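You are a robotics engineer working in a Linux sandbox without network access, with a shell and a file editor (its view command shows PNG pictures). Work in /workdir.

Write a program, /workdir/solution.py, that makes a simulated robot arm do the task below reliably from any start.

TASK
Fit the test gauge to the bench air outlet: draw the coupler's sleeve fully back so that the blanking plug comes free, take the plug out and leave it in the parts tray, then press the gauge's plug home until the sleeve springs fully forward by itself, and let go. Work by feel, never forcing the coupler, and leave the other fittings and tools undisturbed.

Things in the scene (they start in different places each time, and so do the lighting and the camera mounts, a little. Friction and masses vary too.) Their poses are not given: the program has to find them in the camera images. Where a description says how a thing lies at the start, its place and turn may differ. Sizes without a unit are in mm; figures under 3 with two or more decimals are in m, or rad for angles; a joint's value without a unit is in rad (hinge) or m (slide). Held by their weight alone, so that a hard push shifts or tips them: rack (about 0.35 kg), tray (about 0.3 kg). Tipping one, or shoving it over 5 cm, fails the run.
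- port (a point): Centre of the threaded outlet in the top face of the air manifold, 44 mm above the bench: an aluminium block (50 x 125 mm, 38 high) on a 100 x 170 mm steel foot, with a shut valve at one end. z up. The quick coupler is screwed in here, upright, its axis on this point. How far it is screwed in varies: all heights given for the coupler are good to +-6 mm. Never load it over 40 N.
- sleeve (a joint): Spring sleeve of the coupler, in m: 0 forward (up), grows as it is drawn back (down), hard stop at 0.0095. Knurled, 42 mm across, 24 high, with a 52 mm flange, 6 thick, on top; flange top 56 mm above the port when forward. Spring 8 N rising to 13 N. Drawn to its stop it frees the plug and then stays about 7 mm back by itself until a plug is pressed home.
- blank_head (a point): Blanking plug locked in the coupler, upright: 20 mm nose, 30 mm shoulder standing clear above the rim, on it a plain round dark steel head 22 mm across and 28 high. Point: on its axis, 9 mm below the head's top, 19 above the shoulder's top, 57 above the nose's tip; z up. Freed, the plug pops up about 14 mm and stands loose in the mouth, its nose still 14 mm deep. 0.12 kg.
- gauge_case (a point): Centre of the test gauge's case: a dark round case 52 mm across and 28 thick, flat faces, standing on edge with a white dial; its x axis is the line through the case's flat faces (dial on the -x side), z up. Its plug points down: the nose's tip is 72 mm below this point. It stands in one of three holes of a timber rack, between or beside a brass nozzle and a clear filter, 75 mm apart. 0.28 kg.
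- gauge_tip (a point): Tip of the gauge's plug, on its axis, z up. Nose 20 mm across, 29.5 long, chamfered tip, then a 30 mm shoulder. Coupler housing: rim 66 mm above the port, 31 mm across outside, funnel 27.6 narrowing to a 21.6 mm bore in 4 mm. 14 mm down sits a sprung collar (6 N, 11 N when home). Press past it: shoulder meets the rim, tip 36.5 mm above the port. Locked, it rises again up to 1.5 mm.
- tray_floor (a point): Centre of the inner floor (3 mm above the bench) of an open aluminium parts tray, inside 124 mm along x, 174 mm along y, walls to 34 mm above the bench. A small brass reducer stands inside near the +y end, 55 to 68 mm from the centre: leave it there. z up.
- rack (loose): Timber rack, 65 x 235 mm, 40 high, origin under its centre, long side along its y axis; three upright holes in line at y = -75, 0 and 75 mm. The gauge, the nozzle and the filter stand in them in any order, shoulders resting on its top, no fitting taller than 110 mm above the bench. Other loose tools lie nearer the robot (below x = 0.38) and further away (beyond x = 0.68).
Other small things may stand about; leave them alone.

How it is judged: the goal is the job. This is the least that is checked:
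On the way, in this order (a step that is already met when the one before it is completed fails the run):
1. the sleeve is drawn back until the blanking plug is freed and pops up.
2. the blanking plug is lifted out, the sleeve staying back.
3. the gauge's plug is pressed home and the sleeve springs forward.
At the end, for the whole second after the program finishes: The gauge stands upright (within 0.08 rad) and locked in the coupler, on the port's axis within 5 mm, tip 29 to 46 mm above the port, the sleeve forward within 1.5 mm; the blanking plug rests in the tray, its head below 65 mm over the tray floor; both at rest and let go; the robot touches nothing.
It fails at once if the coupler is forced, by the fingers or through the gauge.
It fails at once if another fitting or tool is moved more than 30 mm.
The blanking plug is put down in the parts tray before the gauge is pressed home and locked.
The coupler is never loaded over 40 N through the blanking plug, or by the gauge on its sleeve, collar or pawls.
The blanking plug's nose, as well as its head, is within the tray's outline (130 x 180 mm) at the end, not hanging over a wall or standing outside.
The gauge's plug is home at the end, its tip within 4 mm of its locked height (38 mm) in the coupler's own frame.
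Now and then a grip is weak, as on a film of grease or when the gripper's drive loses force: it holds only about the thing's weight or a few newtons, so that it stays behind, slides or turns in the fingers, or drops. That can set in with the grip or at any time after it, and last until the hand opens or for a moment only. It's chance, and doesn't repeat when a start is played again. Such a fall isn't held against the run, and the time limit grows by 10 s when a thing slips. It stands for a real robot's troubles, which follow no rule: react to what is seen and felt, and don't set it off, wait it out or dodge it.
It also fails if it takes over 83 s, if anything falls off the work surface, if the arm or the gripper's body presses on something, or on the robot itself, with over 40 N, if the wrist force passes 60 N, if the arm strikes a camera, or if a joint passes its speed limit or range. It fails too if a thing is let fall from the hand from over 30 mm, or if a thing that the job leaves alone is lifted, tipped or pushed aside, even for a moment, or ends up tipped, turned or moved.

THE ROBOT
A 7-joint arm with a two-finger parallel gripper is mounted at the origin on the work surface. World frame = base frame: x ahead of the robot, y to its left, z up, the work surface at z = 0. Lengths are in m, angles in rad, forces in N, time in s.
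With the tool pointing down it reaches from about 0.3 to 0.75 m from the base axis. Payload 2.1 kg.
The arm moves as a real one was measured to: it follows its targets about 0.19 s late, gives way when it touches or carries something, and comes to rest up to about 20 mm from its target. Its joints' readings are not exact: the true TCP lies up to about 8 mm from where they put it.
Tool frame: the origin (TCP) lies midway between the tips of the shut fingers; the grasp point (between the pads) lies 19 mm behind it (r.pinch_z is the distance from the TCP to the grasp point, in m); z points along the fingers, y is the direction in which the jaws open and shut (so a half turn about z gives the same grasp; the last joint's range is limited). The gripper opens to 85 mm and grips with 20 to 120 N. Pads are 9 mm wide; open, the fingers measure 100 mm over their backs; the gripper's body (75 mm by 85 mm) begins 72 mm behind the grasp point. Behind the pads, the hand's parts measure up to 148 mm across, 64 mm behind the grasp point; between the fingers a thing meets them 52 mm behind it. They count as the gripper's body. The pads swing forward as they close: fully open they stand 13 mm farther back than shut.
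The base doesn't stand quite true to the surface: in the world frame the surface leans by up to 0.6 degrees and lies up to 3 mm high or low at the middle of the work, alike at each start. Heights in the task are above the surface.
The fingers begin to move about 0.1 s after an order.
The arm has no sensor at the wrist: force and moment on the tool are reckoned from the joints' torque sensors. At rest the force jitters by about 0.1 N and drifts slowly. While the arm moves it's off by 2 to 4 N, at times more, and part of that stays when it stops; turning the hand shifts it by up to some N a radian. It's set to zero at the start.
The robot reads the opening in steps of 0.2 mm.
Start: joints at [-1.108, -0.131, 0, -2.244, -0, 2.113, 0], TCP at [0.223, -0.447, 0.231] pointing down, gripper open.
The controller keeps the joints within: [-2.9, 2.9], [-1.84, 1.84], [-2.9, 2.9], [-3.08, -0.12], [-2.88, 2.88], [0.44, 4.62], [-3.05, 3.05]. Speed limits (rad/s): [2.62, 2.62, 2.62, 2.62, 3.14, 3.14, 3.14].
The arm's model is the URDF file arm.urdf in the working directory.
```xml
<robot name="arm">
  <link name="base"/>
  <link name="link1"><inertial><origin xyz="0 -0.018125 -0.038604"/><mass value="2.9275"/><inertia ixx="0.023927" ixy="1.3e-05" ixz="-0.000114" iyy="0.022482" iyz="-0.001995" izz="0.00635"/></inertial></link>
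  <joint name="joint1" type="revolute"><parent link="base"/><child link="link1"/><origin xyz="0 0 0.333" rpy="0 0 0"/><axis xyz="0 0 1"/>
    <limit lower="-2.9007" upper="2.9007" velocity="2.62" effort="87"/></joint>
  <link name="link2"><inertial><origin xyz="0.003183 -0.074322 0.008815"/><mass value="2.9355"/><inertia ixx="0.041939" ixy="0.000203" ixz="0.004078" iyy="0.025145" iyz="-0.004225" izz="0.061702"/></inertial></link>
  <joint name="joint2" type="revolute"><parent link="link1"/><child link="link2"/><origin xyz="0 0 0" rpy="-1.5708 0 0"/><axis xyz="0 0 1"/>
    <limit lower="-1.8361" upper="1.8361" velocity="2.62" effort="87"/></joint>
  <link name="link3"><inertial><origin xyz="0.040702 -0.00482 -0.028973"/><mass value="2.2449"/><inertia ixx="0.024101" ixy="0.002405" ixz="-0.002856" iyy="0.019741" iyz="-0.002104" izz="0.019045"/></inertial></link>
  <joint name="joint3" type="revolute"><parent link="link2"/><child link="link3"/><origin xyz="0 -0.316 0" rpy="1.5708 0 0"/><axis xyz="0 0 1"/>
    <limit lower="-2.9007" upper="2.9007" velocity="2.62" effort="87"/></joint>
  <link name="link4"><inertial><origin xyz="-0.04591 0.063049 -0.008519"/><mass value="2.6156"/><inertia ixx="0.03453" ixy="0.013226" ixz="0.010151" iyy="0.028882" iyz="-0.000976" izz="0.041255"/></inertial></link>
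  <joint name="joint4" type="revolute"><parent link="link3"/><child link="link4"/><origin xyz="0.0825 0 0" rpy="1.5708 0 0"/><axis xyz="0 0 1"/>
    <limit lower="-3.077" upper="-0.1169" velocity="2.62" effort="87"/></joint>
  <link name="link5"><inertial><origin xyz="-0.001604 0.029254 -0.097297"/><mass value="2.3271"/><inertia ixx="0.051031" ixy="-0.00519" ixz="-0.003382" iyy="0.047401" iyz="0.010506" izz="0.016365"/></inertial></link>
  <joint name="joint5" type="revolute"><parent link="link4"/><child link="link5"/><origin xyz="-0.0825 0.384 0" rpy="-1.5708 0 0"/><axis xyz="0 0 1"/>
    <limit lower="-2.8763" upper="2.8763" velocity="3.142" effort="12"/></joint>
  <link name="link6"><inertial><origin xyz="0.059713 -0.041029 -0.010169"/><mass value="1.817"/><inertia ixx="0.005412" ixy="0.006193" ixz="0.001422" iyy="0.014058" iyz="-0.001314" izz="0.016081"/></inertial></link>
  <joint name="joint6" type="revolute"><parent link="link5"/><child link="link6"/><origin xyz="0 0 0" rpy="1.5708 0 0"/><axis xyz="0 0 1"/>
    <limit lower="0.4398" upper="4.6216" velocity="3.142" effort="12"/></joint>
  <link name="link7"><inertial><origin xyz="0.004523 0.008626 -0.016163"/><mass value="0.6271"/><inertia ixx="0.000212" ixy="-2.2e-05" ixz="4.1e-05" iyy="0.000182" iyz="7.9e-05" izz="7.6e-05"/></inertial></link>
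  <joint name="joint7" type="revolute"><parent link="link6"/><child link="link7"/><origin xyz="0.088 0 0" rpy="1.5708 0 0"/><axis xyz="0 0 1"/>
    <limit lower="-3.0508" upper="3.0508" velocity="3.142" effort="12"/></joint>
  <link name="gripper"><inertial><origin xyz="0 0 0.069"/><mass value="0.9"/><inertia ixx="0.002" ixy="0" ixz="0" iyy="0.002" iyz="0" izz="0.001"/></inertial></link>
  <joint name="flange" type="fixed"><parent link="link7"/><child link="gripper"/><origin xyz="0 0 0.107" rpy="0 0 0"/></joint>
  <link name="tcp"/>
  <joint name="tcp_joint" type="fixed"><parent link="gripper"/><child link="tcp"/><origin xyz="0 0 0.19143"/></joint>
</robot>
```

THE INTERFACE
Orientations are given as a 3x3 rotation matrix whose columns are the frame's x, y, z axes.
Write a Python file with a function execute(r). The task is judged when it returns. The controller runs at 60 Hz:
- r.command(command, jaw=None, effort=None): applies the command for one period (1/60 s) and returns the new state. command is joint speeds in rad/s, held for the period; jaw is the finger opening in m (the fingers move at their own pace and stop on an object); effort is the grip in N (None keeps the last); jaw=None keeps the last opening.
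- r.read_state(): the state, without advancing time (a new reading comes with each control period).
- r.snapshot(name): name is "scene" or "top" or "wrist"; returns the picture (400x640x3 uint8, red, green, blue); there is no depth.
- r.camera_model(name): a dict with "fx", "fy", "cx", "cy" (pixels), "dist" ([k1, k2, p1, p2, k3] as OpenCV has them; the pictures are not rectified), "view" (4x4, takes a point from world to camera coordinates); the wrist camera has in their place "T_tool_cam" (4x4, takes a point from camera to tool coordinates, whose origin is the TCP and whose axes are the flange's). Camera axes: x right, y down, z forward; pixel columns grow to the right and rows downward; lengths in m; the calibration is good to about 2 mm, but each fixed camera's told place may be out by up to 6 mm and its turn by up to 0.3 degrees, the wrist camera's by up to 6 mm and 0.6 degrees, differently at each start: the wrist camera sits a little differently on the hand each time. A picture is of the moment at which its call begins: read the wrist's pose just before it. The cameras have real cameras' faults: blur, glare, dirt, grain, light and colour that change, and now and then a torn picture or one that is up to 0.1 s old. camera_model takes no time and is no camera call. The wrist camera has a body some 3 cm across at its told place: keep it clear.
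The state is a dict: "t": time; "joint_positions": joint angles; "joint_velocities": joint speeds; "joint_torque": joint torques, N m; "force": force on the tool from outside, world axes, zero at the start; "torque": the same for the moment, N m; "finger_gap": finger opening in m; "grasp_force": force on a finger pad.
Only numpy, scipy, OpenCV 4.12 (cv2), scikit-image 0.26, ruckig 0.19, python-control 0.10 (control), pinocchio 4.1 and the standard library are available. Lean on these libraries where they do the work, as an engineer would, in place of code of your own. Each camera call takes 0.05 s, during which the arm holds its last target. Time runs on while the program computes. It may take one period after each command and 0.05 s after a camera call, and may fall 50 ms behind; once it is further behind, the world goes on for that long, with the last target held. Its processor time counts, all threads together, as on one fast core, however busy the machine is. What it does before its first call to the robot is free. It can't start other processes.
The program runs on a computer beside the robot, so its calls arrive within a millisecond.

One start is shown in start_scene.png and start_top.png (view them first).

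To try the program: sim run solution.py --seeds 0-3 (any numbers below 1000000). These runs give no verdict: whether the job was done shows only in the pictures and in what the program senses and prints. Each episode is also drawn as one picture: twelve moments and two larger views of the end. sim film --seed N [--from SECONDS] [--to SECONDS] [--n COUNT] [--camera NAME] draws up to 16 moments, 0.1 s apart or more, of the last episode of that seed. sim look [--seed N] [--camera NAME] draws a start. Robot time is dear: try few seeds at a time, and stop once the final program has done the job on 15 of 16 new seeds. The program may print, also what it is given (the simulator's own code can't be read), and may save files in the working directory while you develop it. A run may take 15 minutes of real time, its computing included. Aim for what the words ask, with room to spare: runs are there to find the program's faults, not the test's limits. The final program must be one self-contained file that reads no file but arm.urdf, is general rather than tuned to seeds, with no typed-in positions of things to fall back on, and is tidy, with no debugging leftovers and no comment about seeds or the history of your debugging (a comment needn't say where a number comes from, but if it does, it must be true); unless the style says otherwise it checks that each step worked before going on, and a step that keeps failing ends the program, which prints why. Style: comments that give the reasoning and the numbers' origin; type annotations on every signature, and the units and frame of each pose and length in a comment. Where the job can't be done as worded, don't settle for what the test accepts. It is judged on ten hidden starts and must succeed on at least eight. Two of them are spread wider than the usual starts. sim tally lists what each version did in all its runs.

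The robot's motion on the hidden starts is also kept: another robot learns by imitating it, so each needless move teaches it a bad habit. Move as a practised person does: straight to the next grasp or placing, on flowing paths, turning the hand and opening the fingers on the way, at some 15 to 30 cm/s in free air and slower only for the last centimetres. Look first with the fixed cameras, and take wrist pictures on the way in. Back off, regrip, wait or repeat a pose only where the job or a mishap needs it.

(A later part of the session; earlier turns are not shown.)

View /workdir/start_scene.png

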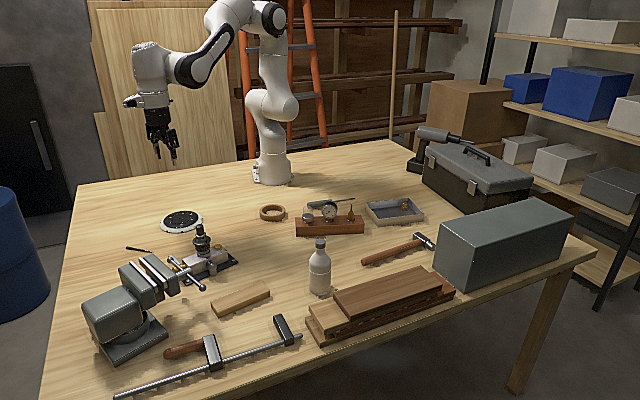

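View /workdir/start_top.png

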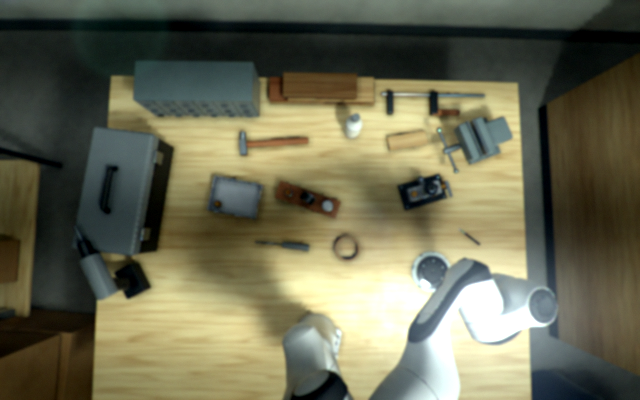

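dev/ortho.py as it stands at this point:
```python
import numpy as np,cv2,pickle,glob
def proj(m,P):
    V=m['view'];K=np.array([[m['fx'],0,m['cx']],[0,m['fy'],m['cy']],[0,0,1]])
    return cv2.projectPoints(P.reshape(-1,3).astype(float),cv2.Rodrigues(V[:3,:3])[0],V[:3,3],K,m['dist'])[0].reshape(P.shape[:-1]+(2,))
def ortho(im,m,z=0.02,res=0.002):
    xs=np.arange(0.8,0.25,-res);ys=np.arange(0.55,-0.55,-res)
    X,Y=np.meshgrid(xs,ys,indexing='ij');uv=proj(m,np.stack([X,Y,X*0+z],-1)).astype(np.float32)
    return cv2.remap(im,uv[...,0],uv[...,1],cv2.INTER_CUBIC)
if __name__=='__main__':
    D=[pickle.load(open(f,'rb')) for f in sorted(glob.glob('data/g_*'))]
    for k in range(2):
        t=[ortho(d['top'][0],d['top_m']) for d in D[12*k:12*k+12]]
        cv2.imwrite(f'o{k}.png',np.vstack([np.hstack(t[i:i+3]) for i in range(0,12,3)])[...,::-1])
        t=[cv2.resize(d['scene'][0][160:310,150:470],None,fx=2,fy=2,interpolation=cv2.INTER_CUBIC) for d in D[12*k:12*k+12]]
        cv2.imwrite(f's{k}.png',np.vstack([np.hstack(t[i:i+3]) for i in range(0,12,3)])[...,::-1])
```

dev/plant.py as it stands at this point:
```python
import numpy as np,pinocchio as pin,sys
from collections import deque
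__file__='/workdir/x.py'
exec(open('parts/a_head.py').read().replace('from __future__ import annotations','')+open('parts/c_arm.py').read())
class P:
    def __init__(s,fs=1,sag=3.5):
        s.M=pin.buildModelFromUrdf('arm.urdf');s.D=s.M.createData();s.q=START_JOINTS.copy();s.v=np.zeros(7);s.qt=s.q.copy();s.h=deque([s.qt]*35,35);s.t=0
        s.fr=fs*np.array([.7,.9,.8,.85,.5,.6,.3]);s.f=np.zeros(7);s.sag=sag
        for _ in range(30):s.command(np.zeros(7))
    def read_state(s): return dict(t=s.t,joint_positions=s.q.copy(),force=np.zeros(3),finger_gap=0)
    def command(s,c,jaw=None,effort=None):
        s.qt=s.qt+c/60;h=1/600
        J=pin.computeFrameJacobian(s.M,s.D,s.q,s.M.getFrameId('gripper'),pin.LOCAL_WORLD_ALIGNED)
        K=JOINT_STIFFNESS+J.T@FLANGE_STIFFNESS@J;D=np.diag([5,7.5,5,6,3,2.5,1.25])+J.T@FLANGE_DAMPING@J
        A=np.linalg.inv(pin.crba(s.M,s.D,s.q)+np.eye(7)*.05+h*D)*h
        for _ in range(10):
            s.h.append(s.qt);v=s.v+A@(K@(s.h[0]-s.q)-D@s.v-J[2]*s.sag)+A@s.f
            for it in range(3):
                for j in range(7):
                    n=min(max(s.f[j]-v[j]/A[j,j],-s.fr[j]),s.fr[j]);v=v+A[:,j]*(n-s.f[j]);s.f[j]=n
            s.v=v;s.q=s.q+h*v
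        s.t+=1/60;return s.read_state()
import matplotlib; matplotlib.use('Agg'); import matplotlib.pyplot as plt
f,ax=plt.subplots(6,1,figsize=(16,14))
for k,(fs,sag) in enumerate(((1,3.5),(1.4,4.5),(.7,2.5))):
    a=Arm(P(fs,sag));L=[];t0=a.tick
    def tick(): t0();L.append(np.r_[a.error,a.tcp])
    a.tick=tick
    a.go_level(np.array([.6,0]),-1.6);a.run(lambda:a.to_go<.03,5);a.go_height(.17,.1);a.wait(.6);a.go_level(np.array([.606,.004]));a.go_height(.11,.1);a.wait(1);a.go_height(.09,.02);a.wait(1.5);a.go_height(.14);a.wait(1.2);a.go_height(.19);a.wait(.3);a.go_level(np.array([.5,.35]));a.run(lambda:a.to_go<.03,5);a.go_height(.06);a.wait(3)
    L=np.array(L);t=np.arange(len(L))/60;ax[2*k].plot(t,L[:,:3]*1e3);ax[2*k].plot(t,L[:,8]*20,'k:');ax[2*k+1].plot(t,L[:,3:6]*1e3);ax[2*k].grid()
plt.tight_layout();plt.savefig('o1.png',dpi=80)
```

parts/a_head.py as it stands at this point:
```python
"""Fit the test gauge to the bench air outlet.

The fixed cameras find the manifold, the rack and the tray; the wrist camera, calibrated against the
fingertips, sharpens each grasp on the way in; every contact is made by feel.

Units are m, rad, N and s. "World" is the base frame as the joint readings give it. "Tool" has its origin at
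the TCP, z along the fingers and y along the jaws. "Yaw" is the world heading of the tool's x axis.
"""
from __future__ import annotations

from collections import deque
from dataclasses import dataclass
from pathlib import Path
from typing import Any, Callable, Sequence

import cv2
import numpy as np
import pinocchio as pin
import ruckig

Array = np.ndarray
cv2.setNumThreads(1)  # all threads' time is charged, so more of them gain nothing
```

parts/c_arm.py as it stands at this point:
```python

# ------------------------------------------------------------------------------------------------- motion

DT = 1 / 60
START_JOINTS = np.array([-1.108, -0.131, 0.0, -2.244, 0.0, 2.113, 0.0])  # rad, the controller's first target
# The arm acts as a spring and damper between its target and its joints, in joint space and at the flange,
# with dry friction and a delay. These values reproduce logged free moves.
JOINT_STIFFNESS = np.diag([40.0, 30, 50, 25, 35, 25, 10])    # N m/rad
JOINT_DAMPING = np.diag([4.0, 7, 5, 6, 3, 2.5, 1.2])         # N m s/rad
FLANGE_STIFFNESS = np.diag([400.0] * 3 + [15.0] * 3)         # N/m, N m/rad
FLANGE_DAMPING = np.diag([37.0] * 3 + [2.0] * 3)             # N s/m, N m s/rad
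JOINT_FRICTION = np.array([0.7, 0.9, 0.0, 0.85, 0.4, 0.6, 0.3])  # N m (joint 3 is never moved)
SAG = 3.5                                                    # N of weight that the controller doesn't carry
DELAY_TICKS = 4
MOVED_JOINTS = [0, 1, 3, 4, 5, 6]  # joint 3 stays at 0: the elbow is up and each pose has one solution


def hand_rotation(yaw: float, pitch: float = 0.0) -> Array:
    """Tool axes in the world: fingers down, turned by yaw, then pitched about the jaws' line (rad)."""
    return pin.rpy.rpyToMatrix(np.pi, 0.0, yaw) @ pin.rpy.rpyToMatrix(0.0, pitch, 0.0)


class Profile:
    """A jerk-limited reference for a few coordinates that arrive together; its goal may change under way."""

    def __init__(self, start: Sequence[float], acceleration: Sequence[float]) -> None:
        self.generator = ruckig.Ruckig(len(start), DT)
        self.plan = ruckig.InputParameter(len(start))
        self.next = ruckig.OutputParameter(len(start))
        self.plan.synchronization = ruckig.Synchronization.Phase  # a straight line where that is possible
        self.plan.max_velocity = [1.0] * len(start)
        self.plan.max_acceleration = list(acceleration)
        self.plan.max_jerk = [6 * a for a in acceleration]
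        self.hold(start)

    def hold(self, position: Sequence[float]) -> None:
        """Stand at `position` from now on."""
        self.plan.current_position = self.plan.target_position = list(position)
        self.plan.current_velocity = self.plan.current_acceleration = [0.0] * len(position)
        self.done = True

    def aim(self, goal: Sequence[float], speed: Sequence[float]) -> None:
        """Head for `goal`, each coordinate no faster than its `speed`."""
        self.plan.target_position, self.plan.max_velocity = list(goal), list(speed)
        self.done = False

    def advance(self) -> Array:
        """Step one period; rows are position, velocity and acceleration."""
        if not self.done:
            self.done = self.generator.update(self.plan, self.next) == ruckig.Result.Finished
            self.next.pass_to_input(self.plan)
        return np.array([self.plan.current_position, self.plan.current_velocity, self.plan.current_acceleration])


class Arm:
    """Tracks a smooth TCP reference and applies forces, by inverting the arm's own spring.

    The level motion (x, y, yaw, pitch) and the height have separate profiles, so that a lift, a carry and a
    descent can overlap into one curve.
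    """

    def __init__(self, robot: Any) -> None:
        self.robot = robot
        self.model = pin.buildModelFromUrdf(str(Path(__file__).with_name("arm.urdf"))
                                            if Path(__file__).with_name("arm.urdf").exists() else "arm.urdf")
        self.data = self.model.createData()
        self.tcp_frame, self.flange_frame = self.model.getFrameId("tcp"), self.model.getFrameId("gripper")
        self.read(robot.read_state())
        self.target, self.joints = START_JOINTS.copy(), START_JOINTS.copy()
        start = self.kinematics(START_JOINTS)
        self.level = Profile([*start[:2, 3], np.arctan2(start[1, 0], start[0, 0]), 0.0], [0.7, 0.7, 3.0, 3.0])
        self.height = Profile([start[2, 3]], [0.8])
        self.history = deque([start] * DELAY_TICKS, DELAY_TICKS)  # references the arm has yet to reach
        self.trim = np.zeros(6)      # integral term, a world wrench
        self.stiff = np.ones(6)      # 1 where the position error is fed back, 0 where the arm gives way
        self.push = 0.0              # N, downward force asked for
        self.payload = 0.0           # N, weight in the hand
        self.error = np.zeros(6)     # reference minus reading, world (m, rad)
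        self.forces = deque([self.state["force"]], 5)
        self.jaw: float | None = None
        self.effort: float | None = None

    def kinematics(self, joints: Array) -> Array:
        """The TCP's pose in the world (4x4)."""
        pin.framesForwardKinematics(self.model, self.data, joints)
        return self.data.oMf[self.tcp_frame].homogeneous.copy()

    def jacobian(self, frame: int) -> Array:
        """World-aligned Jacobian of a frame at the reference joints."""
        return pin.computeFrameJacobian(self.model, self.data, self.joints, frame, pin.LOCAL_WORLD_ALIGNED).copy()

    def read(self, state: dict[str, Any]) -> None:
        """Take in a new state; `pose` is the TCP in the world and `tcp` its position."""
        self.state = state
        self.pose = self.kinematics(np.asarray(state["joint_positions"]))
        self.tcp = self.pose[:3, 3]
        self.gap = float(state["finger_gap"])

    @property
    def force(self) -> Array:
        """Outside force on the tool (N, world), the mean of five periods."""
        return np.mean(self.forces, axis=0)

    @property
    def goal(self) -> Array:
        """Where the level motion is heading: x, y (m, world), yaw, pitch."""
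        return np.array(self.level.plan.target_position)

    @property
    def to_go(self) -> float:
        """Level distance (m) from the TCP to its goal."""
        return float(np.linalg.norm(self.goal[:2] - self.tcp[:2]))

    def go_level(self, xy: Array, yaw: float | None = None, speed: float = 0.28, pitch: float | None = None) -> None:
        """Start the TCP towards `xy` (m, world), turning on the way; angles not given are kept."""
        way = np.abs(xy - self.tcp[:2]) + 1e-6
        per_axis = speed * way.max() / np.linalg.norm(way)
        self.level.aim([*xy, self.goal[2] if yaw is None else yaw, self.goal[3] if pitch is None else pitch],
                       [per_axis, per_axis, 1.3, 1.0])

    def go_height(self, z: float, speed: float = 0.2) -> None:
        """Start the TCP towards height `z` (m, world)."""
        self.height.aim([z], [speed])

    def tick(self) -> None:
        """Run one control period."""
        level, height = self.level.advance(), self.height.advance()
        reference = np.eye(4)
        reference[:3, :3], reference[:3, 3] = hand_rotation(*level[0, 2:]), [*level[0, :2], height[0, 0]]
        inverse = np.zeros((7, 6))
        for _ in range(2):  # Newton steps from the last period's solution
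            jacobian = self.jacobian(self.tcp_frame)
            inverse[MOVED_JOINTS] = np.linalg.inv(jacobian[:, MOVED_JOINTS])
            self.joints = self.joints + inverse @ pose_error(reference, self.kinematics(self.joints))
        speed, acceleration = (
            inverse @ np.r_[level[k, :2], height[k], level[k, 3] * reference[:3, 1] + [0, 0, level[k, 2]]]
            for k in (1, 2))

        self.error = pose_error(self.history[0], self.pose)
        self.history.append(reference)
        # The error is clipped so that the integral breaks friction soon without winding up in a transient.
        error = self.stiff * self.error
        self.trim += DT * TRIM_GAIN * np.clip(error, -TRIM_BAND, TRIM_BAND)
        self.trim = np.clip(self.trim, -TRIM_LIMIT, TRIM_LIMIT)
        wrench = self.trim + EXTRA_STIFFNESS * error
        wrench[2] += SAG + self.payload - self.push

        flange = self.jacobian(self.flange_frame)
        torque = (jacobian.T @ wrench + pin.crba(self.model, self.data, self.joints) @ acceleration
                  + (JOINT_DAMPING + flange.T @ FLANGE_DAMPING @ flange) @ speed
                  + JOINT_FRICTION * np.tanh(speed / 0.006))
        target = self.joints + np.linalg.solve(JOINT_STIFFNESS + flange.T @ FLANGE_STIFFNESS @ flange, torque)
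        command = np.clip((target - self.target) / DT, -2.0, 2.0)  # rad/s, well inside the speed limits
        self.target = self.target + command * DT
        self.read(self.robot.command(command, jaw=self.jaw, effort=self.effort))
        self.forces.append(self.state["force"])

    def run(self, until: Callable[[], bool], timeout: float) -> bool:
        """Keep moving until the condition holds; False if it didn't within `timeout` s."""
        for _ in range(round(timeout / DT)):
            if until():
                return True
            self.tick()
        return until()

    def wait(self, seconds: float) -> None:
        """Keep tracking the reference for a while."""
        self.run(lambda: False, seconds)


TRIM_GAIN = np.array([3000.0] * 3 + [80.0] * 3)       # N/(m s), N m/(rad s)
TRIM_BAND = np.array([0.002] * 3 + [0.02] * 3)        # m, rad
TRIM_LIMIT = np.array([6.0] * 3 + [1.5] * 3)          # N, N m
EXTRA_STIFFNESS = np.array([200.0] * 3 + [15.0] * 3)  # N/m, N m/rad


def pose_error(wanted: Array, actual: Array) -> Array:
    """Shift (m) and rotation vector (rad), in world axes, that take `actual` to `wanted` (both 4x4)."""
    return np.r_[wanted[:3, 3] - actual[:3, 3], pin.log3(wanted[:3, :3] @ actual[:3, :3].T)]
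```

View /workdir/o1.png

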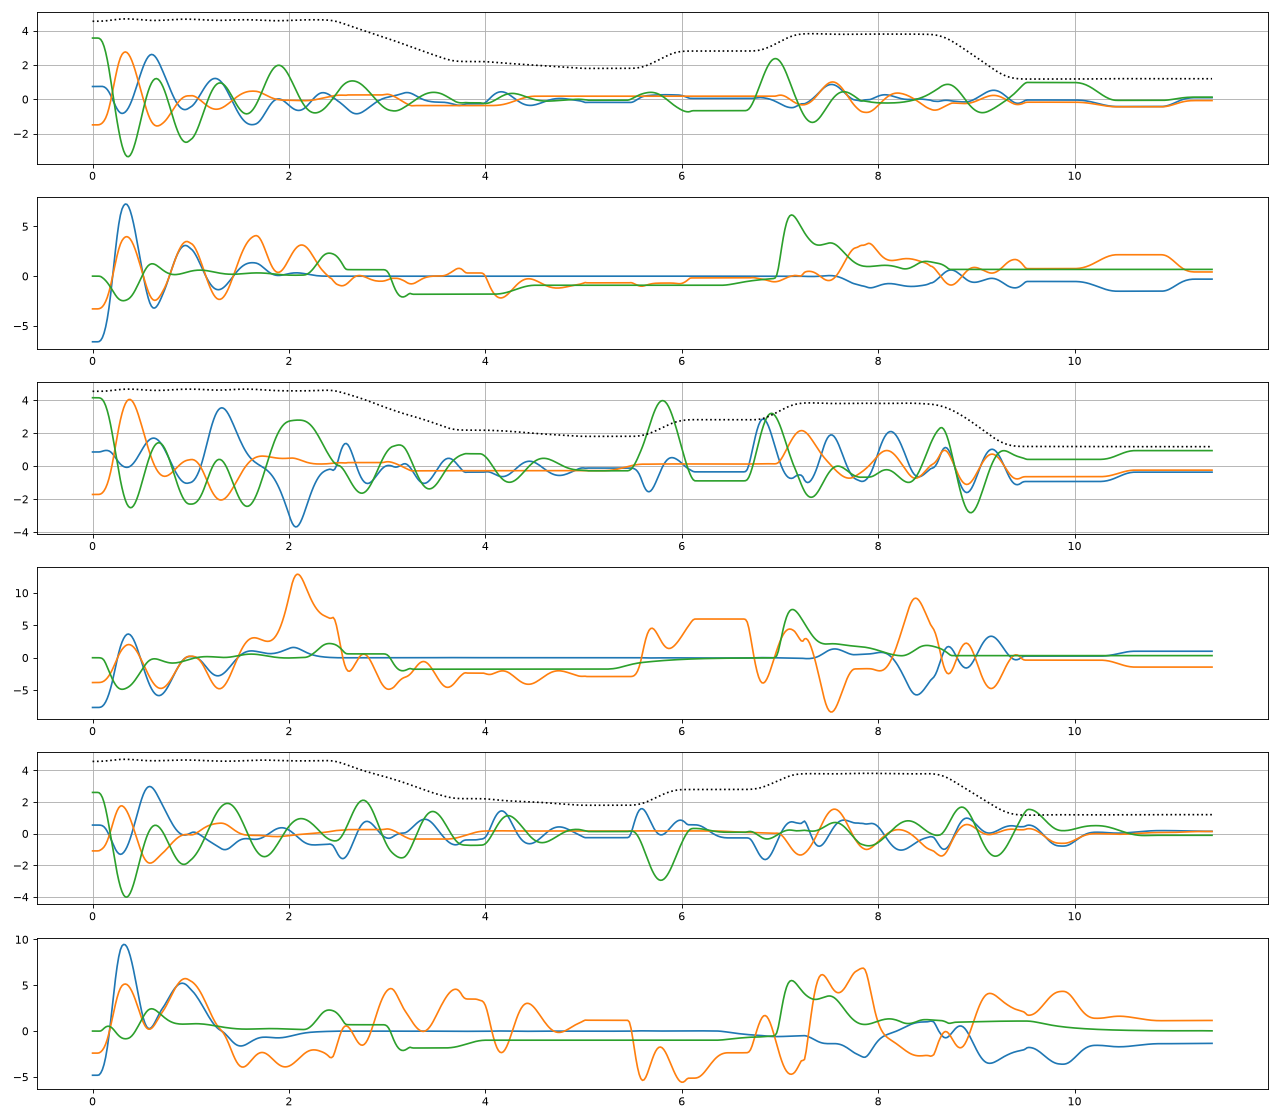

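```bash
cd /workdir; sed -i 's/\[3000.0\] \* 3/[2000.0] * 3/; s/\[200.0\] \* 3 + \[15.0\]/[60.0] * 3 + [15.0]/' parts/c_arm.py
cat > parts/b_vis.py <<'E'

# ------------------------------------------------------------------------------------------------- vision
# A "place" is an array (x, y, z, yaw) in m and rad, in the frame that the view was built for.

class View:
    """A picture, and the means to look up points of one frame (world or tool) in it."""

    def __init__(self, picture: Array, model: dict[str, Any], frame_to_camera: Array) -> None:
        self.model, self.transform = model, np.asarray(frame_to_camera, np.float32)
        self.eye = -self.transform[:3, :3].T @ self.transform[:3, 3]  # the camera's position, m
        self.picture = cv2.GaussianBlur(picture.astype(np.float32), (5, 5), 0.8)  # takes out the grain

    def pixels(self, points: Array) -> Array:
        """Pixel (column, row) of each point (m). Written out because cv2.projectPoints is 20 times slower."""
        camera = points.astype(np.float32).reshape(-1, 3) @ self.transform[:3, :3].T + self.transform[:3, 3]
        x, y = camera[:, 0] / camera[:, 2], camera[:, 1] / camera[:, 2]
        k1, k2, p1, p2, k3 = map(float, self.model["dist"])
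        r2 = x * x + y * y
        gain = 1 + r2 * (k1 + r2 * (k2 + r2 * k3)) + 2 * (p1 * y + p2 * x)
        column = float(self.model["fx"]) * (x * gain + p2 * r2) + float(self.model["cx"])
        row = float(self.model["fy"]) * (y * gain + p1 * r2) + float(self.model["cy"])
        return np.stack([column, row], -1).reshape(*points.shape[:-1], 2)

    def colours(self, points: Array) -> Array:
        """Red, green and blue at a 2-D array of points (m)."""
        return cv2.remap(self.picture, self.pixels(points), None, cv2.INTER_LINEAR, borderMode=cv2.BORDER_REPLICATE)


@dataclass(frozen=True)
class Box:
    """A rectangular thing as the fixed cameras see it."""
    width: float                        # m, along its x
    length: float                       # m, along its y
    near: float                         # m, height of its outline on the sides that face a camera
    far: float                          # m, the same on the other sides
    tint: tuple[float, float, float]    # weights of log red, green, blue that set it off from the pale bench


MANIFOLD = Box(0.100, 0.170, 0.006, 0.006, (-0.9, -0.2, 0.6))  # the foot: dark and grey
RACK = Box(0.065, 0.235, 0.0, 0.040, (1.2, -2.0, 0.3))         # dark and red
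TRAY = Box(0.130, 0.180, 0.034, 0.034, (-1.6, 0.0, 1.6))       # grey inside its rim, be it light or dark
CELL = 0.004                                                   # m, about a pixel of the top camera
MARGIN = 36                                                    # cells, more than any box's half diagonal
# The band of bench between the two rows of loose tools, as wide as the arm reaches (m, world).
SEARCH_X, SEARCH_Y = np.arange(0.34, 0.70, CELL), np.arange(-0.54, 0.54, CELL)
SEARCH_YAW = np.radians(np.arange(-90, 90, 5))


def box_scores(view: View, box: Box) -> Array:
    """How well the box's outline (at most 1) fits the picture, over SEARCH_YAW x SEARCH_X x SEARCH_Y."""
    rows, columns = len(SEARCH_X), len(SEARCH_Y)
    x, y = np.meshgrid(SEARCH_X[0] + CELL * np.arange(-MARGIN, rows + MARGIN),
                       SEARCH_Y[0] + CELL * np.arange(-MARGIN, columns + MARGIN), indexing="ij")
    slopes = []
    for z in (box.near, box.far):
        tint = np.log(view.colours(np.dstack([x, y, np.full_like(x, z)])) + 4) @ np.float32(box.tint)
        along_x, along_y = cv2.Sobel(tint, -1, 0, 1), cv2.Sobel(tint, -1, 1, 0)
        # Scaled by the contrast nearby, an edge counts alike in glare and in shadow.
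        size = np.hypot(along_x, along_y)
        size += 0.5 * cv2.blur(size, (15, 15)) + 0.05
        slopes.append((along_x / size, along_y / size))
    to_eye_x, to_eye_y = np.float32(view.eye[0] - x), np.float32(view.eye[1] - y)
    scores = np.zeros((len(SEARCH_YAW), rows, columns), np.float32)
    for score, yaw in zip(scores, SEARCH_YAW):
        for side in range(4):
            nx, ny = float(np.cos(yaw + side * np.pi / 2)), float(np.sin(yaw + side * np.pi / 2))
            depth, span = (box.length, box.width) if side % 2 else (box.width, box.length)
            near, far = (-nx * along_x - ny * along_y for along_x, along_y in slopes)
            edge = np.where(nx * to_eye_x + ny * to_eye_y > 0, near, far)
            edge *= np.abs(edge)  # squared, so that only edges square to the side count
            for along in np.linspace(-0.44, 0.44, 10) * span:
                i = MARGIN + round((nx * depth / 2 - ny * along) / CELL)
                j = MARGIN + round((ny * depth / 2 + nx * along) / CELL)
                score += edge[i:i + rows, j:j + columns]
    return scores / 40


def box_candidates(top: View, scene: View, box: Box) -> list[tuple[float, Array]]:
    """The three best (score, place) of a box, in the world, from both fixed cameras."""
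    # The cameras' calibrations can disagree by some 12 mm, more of it from the slanting scene view, so
    # that view's score is spread out by three cells.
    slanting = np.array([cv2.dilate(s, np.ones((7, 7))) + 0.3 * s for s in box_scores(scene, box)])
    scores = box_scores(top, box) + slanting / 1.3
    found = []
    for _ in range(3):
        k, i, j = np.unravel_index(scores.argmax(), scores.shape)
        found.append((float(scores[k, i, j]) / 2, np.array([SEARCH_X[i], SEARCH_Y[j], 0.0, SEARCH_YAW[k]])))
        scores[:, max(i - 20, 0):i + 20, max(j - 20, 0):j + 20] = -1
    return found


def placed(points: Array, places: Array) -> Array:
    """A thing's own points (N x 3, m) at each of K places: K x N x 3."""
    x, y, z, yaw = np.atleast_2d(places).astype(np.float32).T[:, :, None]
    px, py, pz = np.atleast_2d(points).astype(np.float32).T
    cos, sin = np.cos(yaw), np.sin(yaw)
    return np.stack([x + cos * px - sin * py, y + sin * px + cos * py, z + pz], -1)


def lattice(*axes: Sequence[float]) -> Array:
    """All combinations of the axes' values, one to a row."""
    return np.stack(np.meshgrid(*axes, indexing="ij"), -1).reshape(-1, len(axes))


# An outline is an N x 2 x 3 array in a thing's own frame (m): points on its edges, and at each the unit
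# vector that crosses the edge from its dark side to its light side.

def line(start: Sequence[float], end: Sequence[float], to_light: Sequence[float], count: int) -> Array:
    """Outline of a straight edge."""
    return np.stack([np.linspace(start, end, count), np.tile(to_light, (count, 1))], 1)


def arc(radius: float, z: float, angles: Array, outside_light: bool) -> Array:
    """Outline of part of a level circle round the z axis."""
    outward = np.c_[np.cos(angles), np.sin(angles), np.zeros_like(angles)]
    return np.stack([radius * outward + [0, 0, z], outward if outside_light else -outward], 1)


def outline_scores(view: View, outline: Array, places: Array, reach: float) -> Array:
    """Mean contrast across the outline at each place, between points `reach` m to either side of it."""
    edge, to_light = outline[:, 0], outline[:, 1]
    colours = view.colours(placed(np.vstack([edge + reach * to_light, edge - reach * to_light]), places))
    light, dark = np.split(colours @ np.float32([0.7, 0.3, 0.0]), 2, axis=1)  # timber is brightest in red
    contrast = (light - dark) / (light + dark + 10)
    return np.mean(contrast / np.sqrt(np.abs(contrast) + 0.05), axis=1)  # the root keeps glints from ruling


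def fit_outline(view: View, outline: Array, guess: Array, spread: float, turn: float,
                free_z: bool = True) -> tuple[float, Array]:
    """Best (score, place) within about `spread` m sideways and `turn` rad of a guess, coarse to fine."""
    offsets = np.arange(-spread, spread + 1e-6, 0.0025)
    turns = np.linspace(-turn, turn, 2 * round(turn / 0.15) + 1) if turn > 0.075 else [0.0]
    places = guess + lattice(offsets, offsets, [0.0], turns)
    best = places[outline_scores(view, outline[::2], places, 0.002).argmax()]
    moves = lattice([-1, 0, 1], [-1, 0, 1], [-3, 0, 3] if free_z else [0], [-50, 0, 50] if turn else [0]).astype(float)
    # A change of height slides along the line of sight, where it alters only the apparent size.
    sight = (best[:3] - view.eye) / (best[2] - view.eye[2])
    moves[:, :2] += moves[:, 2:3] * sight[:2]
    for step in (0.001, 0.001, 0.0005, 0.0005, 0.00025, 0.00015):
        places = best + step * moves
        scores = outline_scores(view, outline, places, 0.001)
        best = places[scores.argmax()]
    return float(scores.max()), best


def pad_outline(gap: float) -> Array:
    """Edges of the open fingers' pads against the bench, in the tool frame."""
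    tip, half = -0.013, 0.0045  # m: fully open, the 9 mm pads stand 13 mm back
    return np.vstack([edge for s in (-1, 1) for edge in (
        line([half, s * gap / 2, tip - 0.002], [half, s * gap / 2, tip - 0.030], [0, -s, 0], 14),
        line([-half, s * (gap / 2 + 0.001), tip], [-half, s * (gap / 2 + 0.005), tip], [-1, 0, 0], 8),
        line([-half + 0.001, s * gap / 2, tip], [half - 0.001, s * gap / 2, tip], [0, -s, 0], 8))])


def coupler_outline(bearing: float) -> Array:
    """The coupler with its plug locked, about the centre of the flange's top, for a camera at `bearing`."""
    return np.vstack([
        arc(0.026, 0.0, bearing + np.radians(np.r_[-140:-70:12j, 70:140:12j]), True),   # flange, upper edge
        arc(0.026, -0.006, bearing + np.radians(np.r_[-70:70:20j]), True),              # flange, lower edge
        arc(0.0155, 0.0, bearing + np.radians(np.r_[-80:80:14j]), False),               # bright housing on it
        arc(0.015, 0.020, bearing + np.radians(np.r_[-125:-90:6j, 90:125:6j]), False),  # plug's shoulder
        arc(0.011, 0.048, bearing + np.radians(np.r_[90:270:14j]), True)])              # plug's head


def case_outline(eye: Array) -> Array:
    """The dark band round the gauge's case, about its centre, for a camera at `eye` (m, the case's frame)."""
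    radius, half = 0.026, 0.014
    middle, spread = np.arctan2(eye[1], eye[2]), np.arccos(radius / np.hypot(eye[1], eye[2]))
    angles = middle + np.linspace(-0.85, 0.85, 16) * spread
    rim = radius * np.c_[np.zeros(16), np.sin(angles), np.cos(angles)]
    edges = [np.stack([rim + [s * half, 0, 0], np.tile([s, 0, 0], (16, 1))], 1) for s in (-1, 1)]
    for angle in (middle - spread, middle + spread):
        outward = np.array([0, np.sin(angle), np.cos(angle)])
        edges.append(line(radius * outward - [0.011, 0, 0], radius * outward + [0.011, 0, 0], outward, 12))
    return np.vstack(edges)
E
cat > dev/lib.py <<'E'
import pickle,glob,time,sys
__file__='/workdir/x.py'
exec(''.join(open('/workdir/parts/'+f).read() for f in ('a_head.py','b_vis.py','c_arm.py')).replace('from __future__ import annotations',''))
np.set_printoptions(precision=2,suppress=True,linewidth=170)
def draw(v,outline,place,centre=None,w=120,h=120,k=4):
    uv=v.pixels(placed(outline[:,0],place))[0]; c=uv.mean(0) if centre is None else centre
    im=cv2.warpAffine(v.picture,np.float32([[k,0,k*(w/2-c[0])],[0,k,k*(h/2-c[1])]]),(w*k,h*k),flags=cv2.INTER_CUBIC)
    im=np.uint8(255*np.clip(im/np.percentile(im,99),0,1)**.7)
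    for p in uv: cv2.circle(im,tuple(np.int32(np.round((p-c+[w/2,h/2])*k))),1,(0,255,0),-1)
    return im
def sheet(T,n,f):
    T=list(T)+[T[0]*0]*(-len(T)%n); cv2.imwrite(f,np.vstack([np.hstack(T[i:i+n]) for i in range(0,len(T),n)])[...,::-1])
E
cat > dev/t1.py <<'E'
exec(open('dev/lib.py').read())
from ortho import ortho
D=[pickle.load(open(f,'rb')) for f in sorted(glob.glob('data/g_*'))]
T=[];W=[];O=[]
for s,d in enumerate(D):
    t0=time.time()
    V=[View(np.median(d[n],0),d[n+'_m'],d[n+'_m']['view']) for n in('top','scene')]
    im=ortho(d['top'][0],d['top_m']); ln=''
    for b,c in zip((MANIFOLD,RACK,TRAY),((255,0,0),(0,255,0),(0,0,255))):
        r=box_candidates(*V,b); ln+=f'{r[0][0]:.2f}/{r[1][0]:.2f} | '
        P=placed(np.array([[1,1,0],[1,-1,0],[-1,-1,0],[-1,1,0]])*[b.width/2,b.length/2,0],r[0][1])[0]
        cv2.polylines(im,[np.int32(np.c_[(0.55-P[:,1]),(0.8-P[:,0])]/0.002)],True,c)
    t1=time.time();T.append(im)
    v=View(d['wrist'][0],d['wrist_m'],np.linalg.inv(d['wrist_m']['T_tool_cam']));o=pad_outline(d['state']['finger_gap'])
    sc,p=fit_outline(v,o,np.zeros(4),0.01,0.01);W.append(draw(v,o,p,w=260,h=70,k=3));O.append(p)
    print(s,ln,round(t1-t0,2),round(sc,2),p*1e3,round(time.time()-t1,3))
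print(np.mean(O,0)*1e3,np.std(O,0)*1e3)
sheet(T,4,'o0.png');sheet(W[:16],2,'o1.png')
E
python dev/t1.py
```

View /workdir/o0.png

View /workdir/o1.png

```text
0 0.31/0.26 | 0.45/0.26 | 0.58/0.26 |  3.04 0.48 [  2.43   3.12  -3.75 -12.5 ] 0.035
1 0.38/0.22 | 0.49/0.23 | 0.48/0.24 |  1.16 0.45 [  3.3   -2.64  -4.05 -12.5 ] 0.034
2 0.37/0.32 | 0.47/0.27 | 0.57/0.23 |  0.83 0.46 [ 4.55 -1.77 -1.8   0.  ] 0.017
3 0.36/0.27 | 0.45/0.24 | 0.55/0.27 |  0.67 0.49 [-0.4  -0.98 -5.25 -5.  ] 0.025
4 0.41/0.26 | 0.51/0.28 | 0.55/0.24 |  0.71 0.5 [ -1.28  -0.95   1.8  -12.5 ] 0.027
5 0.34/0.30 | 0.52/0.25 | 0.66/0.24 |  0.78 0.49 [-4.  -2.5  0.   0. ] 0.017
6 0.37/0.24 | 0.41/0.26 | 0.60/0.22 |  0.58 0.47 [  0.5   -2.64  -6.75 -12.5 ] 0.023
7 0.41/0.34 | 0.43/0.26 | 0.56/0.26 |  1.43 0.54 [ 0.07  0.61 -4.5  -5.  ] 0.017
8 0.39/0.31 | 0.36/0.27 | 0.62/0.26 |  0.58 0.43 [ 1.89  1.17 -3.75  0.  ] 0.021
9 0.35/0.22 | 0.44/0.32 | 0.38/0.23 |  0.78 0.47 [ 0.01 -3.28 -4.05 -7.5 ] 0.024
10 0.39/0.27 | 0.47/0.24 | 0.62/0.22 |  1.2 0.47 [  3.35   2.9    0.   -12.5 ] 0.015
11 0.45/0.29 | 0.57/0.26 | 0.59/0.25 |  0.78 0.52 [ 4.58 -2.81 -1.5   0.  ] 0.017
12 0.42/0.27 | 0.49/0.24 | 0.53/0.23 |  0.59 0.6 [-1.8  -0.34 -6.75 -7.5 ] 0.022
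13 0.43/0.29 | 0.54/0.27 | 0.59/0.26 |  0.55 0.5 [-0.08 -3.9  -6.    0.  ] 0.017
14 0.38/0.31 | 0.52/0.27 | 0.63/0.24 |  0.64 0.51 [ 2.07 -1.68 -5.25 -7.5 ] 0.016
15 0.42/0.32 | 0.54/0.25 | 0.62/0.25 |  0.53 0.5 [-0.5   4.66 -6.75 -5.  ] 0.016
16 0.38/0.28 | 0.40/0.22 | 0.61/0.21 |  0.56 0.54 [ 3.15  0.01 -6.75  0.  ] 0.017
17 0.29/0.25 | 0.42/0.27 | 0.59/0.24 |  0.64 0.49 [-3.2   0.01 -6.75  0.  ] 0.016
18 0.33/0.27 | 0.54/0.22 | 0.58/0.23 |  1.44 0.47 [ 3.8 -1.8 -6.3  0. ] 0.015
19 0.45/0.26 | 0.54/0.31 | 0.57/0.30 |  0.56 0.56 [ 1.46  2.14 -3.    0.  ] 0.017
20 0.34/0.31 | 0.56/0.26 | 0.61/0.22 |  0.51 0.58 [ -0.    -1.08  -5.25 -12.5 ] 0.016
21 0.48/0.31 | 0.54/0.23 | 0.57/0.22 |  0.52 0.54 [-1.99 -1.29 -4.8   0.  ] 0.015
22 0.37/0.37 | 0.55/0.32 | 0.61/0.24 |  0.78 0.5 [ 1.44 -1.45 -8.25  0.  ] 0.015
23 0.41/0.30 | 0.58/0.24 | 0.62/0.22 |  0.57 0.52 [ 1.9  -1.77 -1.05 -5.  ] 0.016
[ 0.89 -0.68 -4.19 -4.9 ] [2.3  2.13 2.55 5.13]
```

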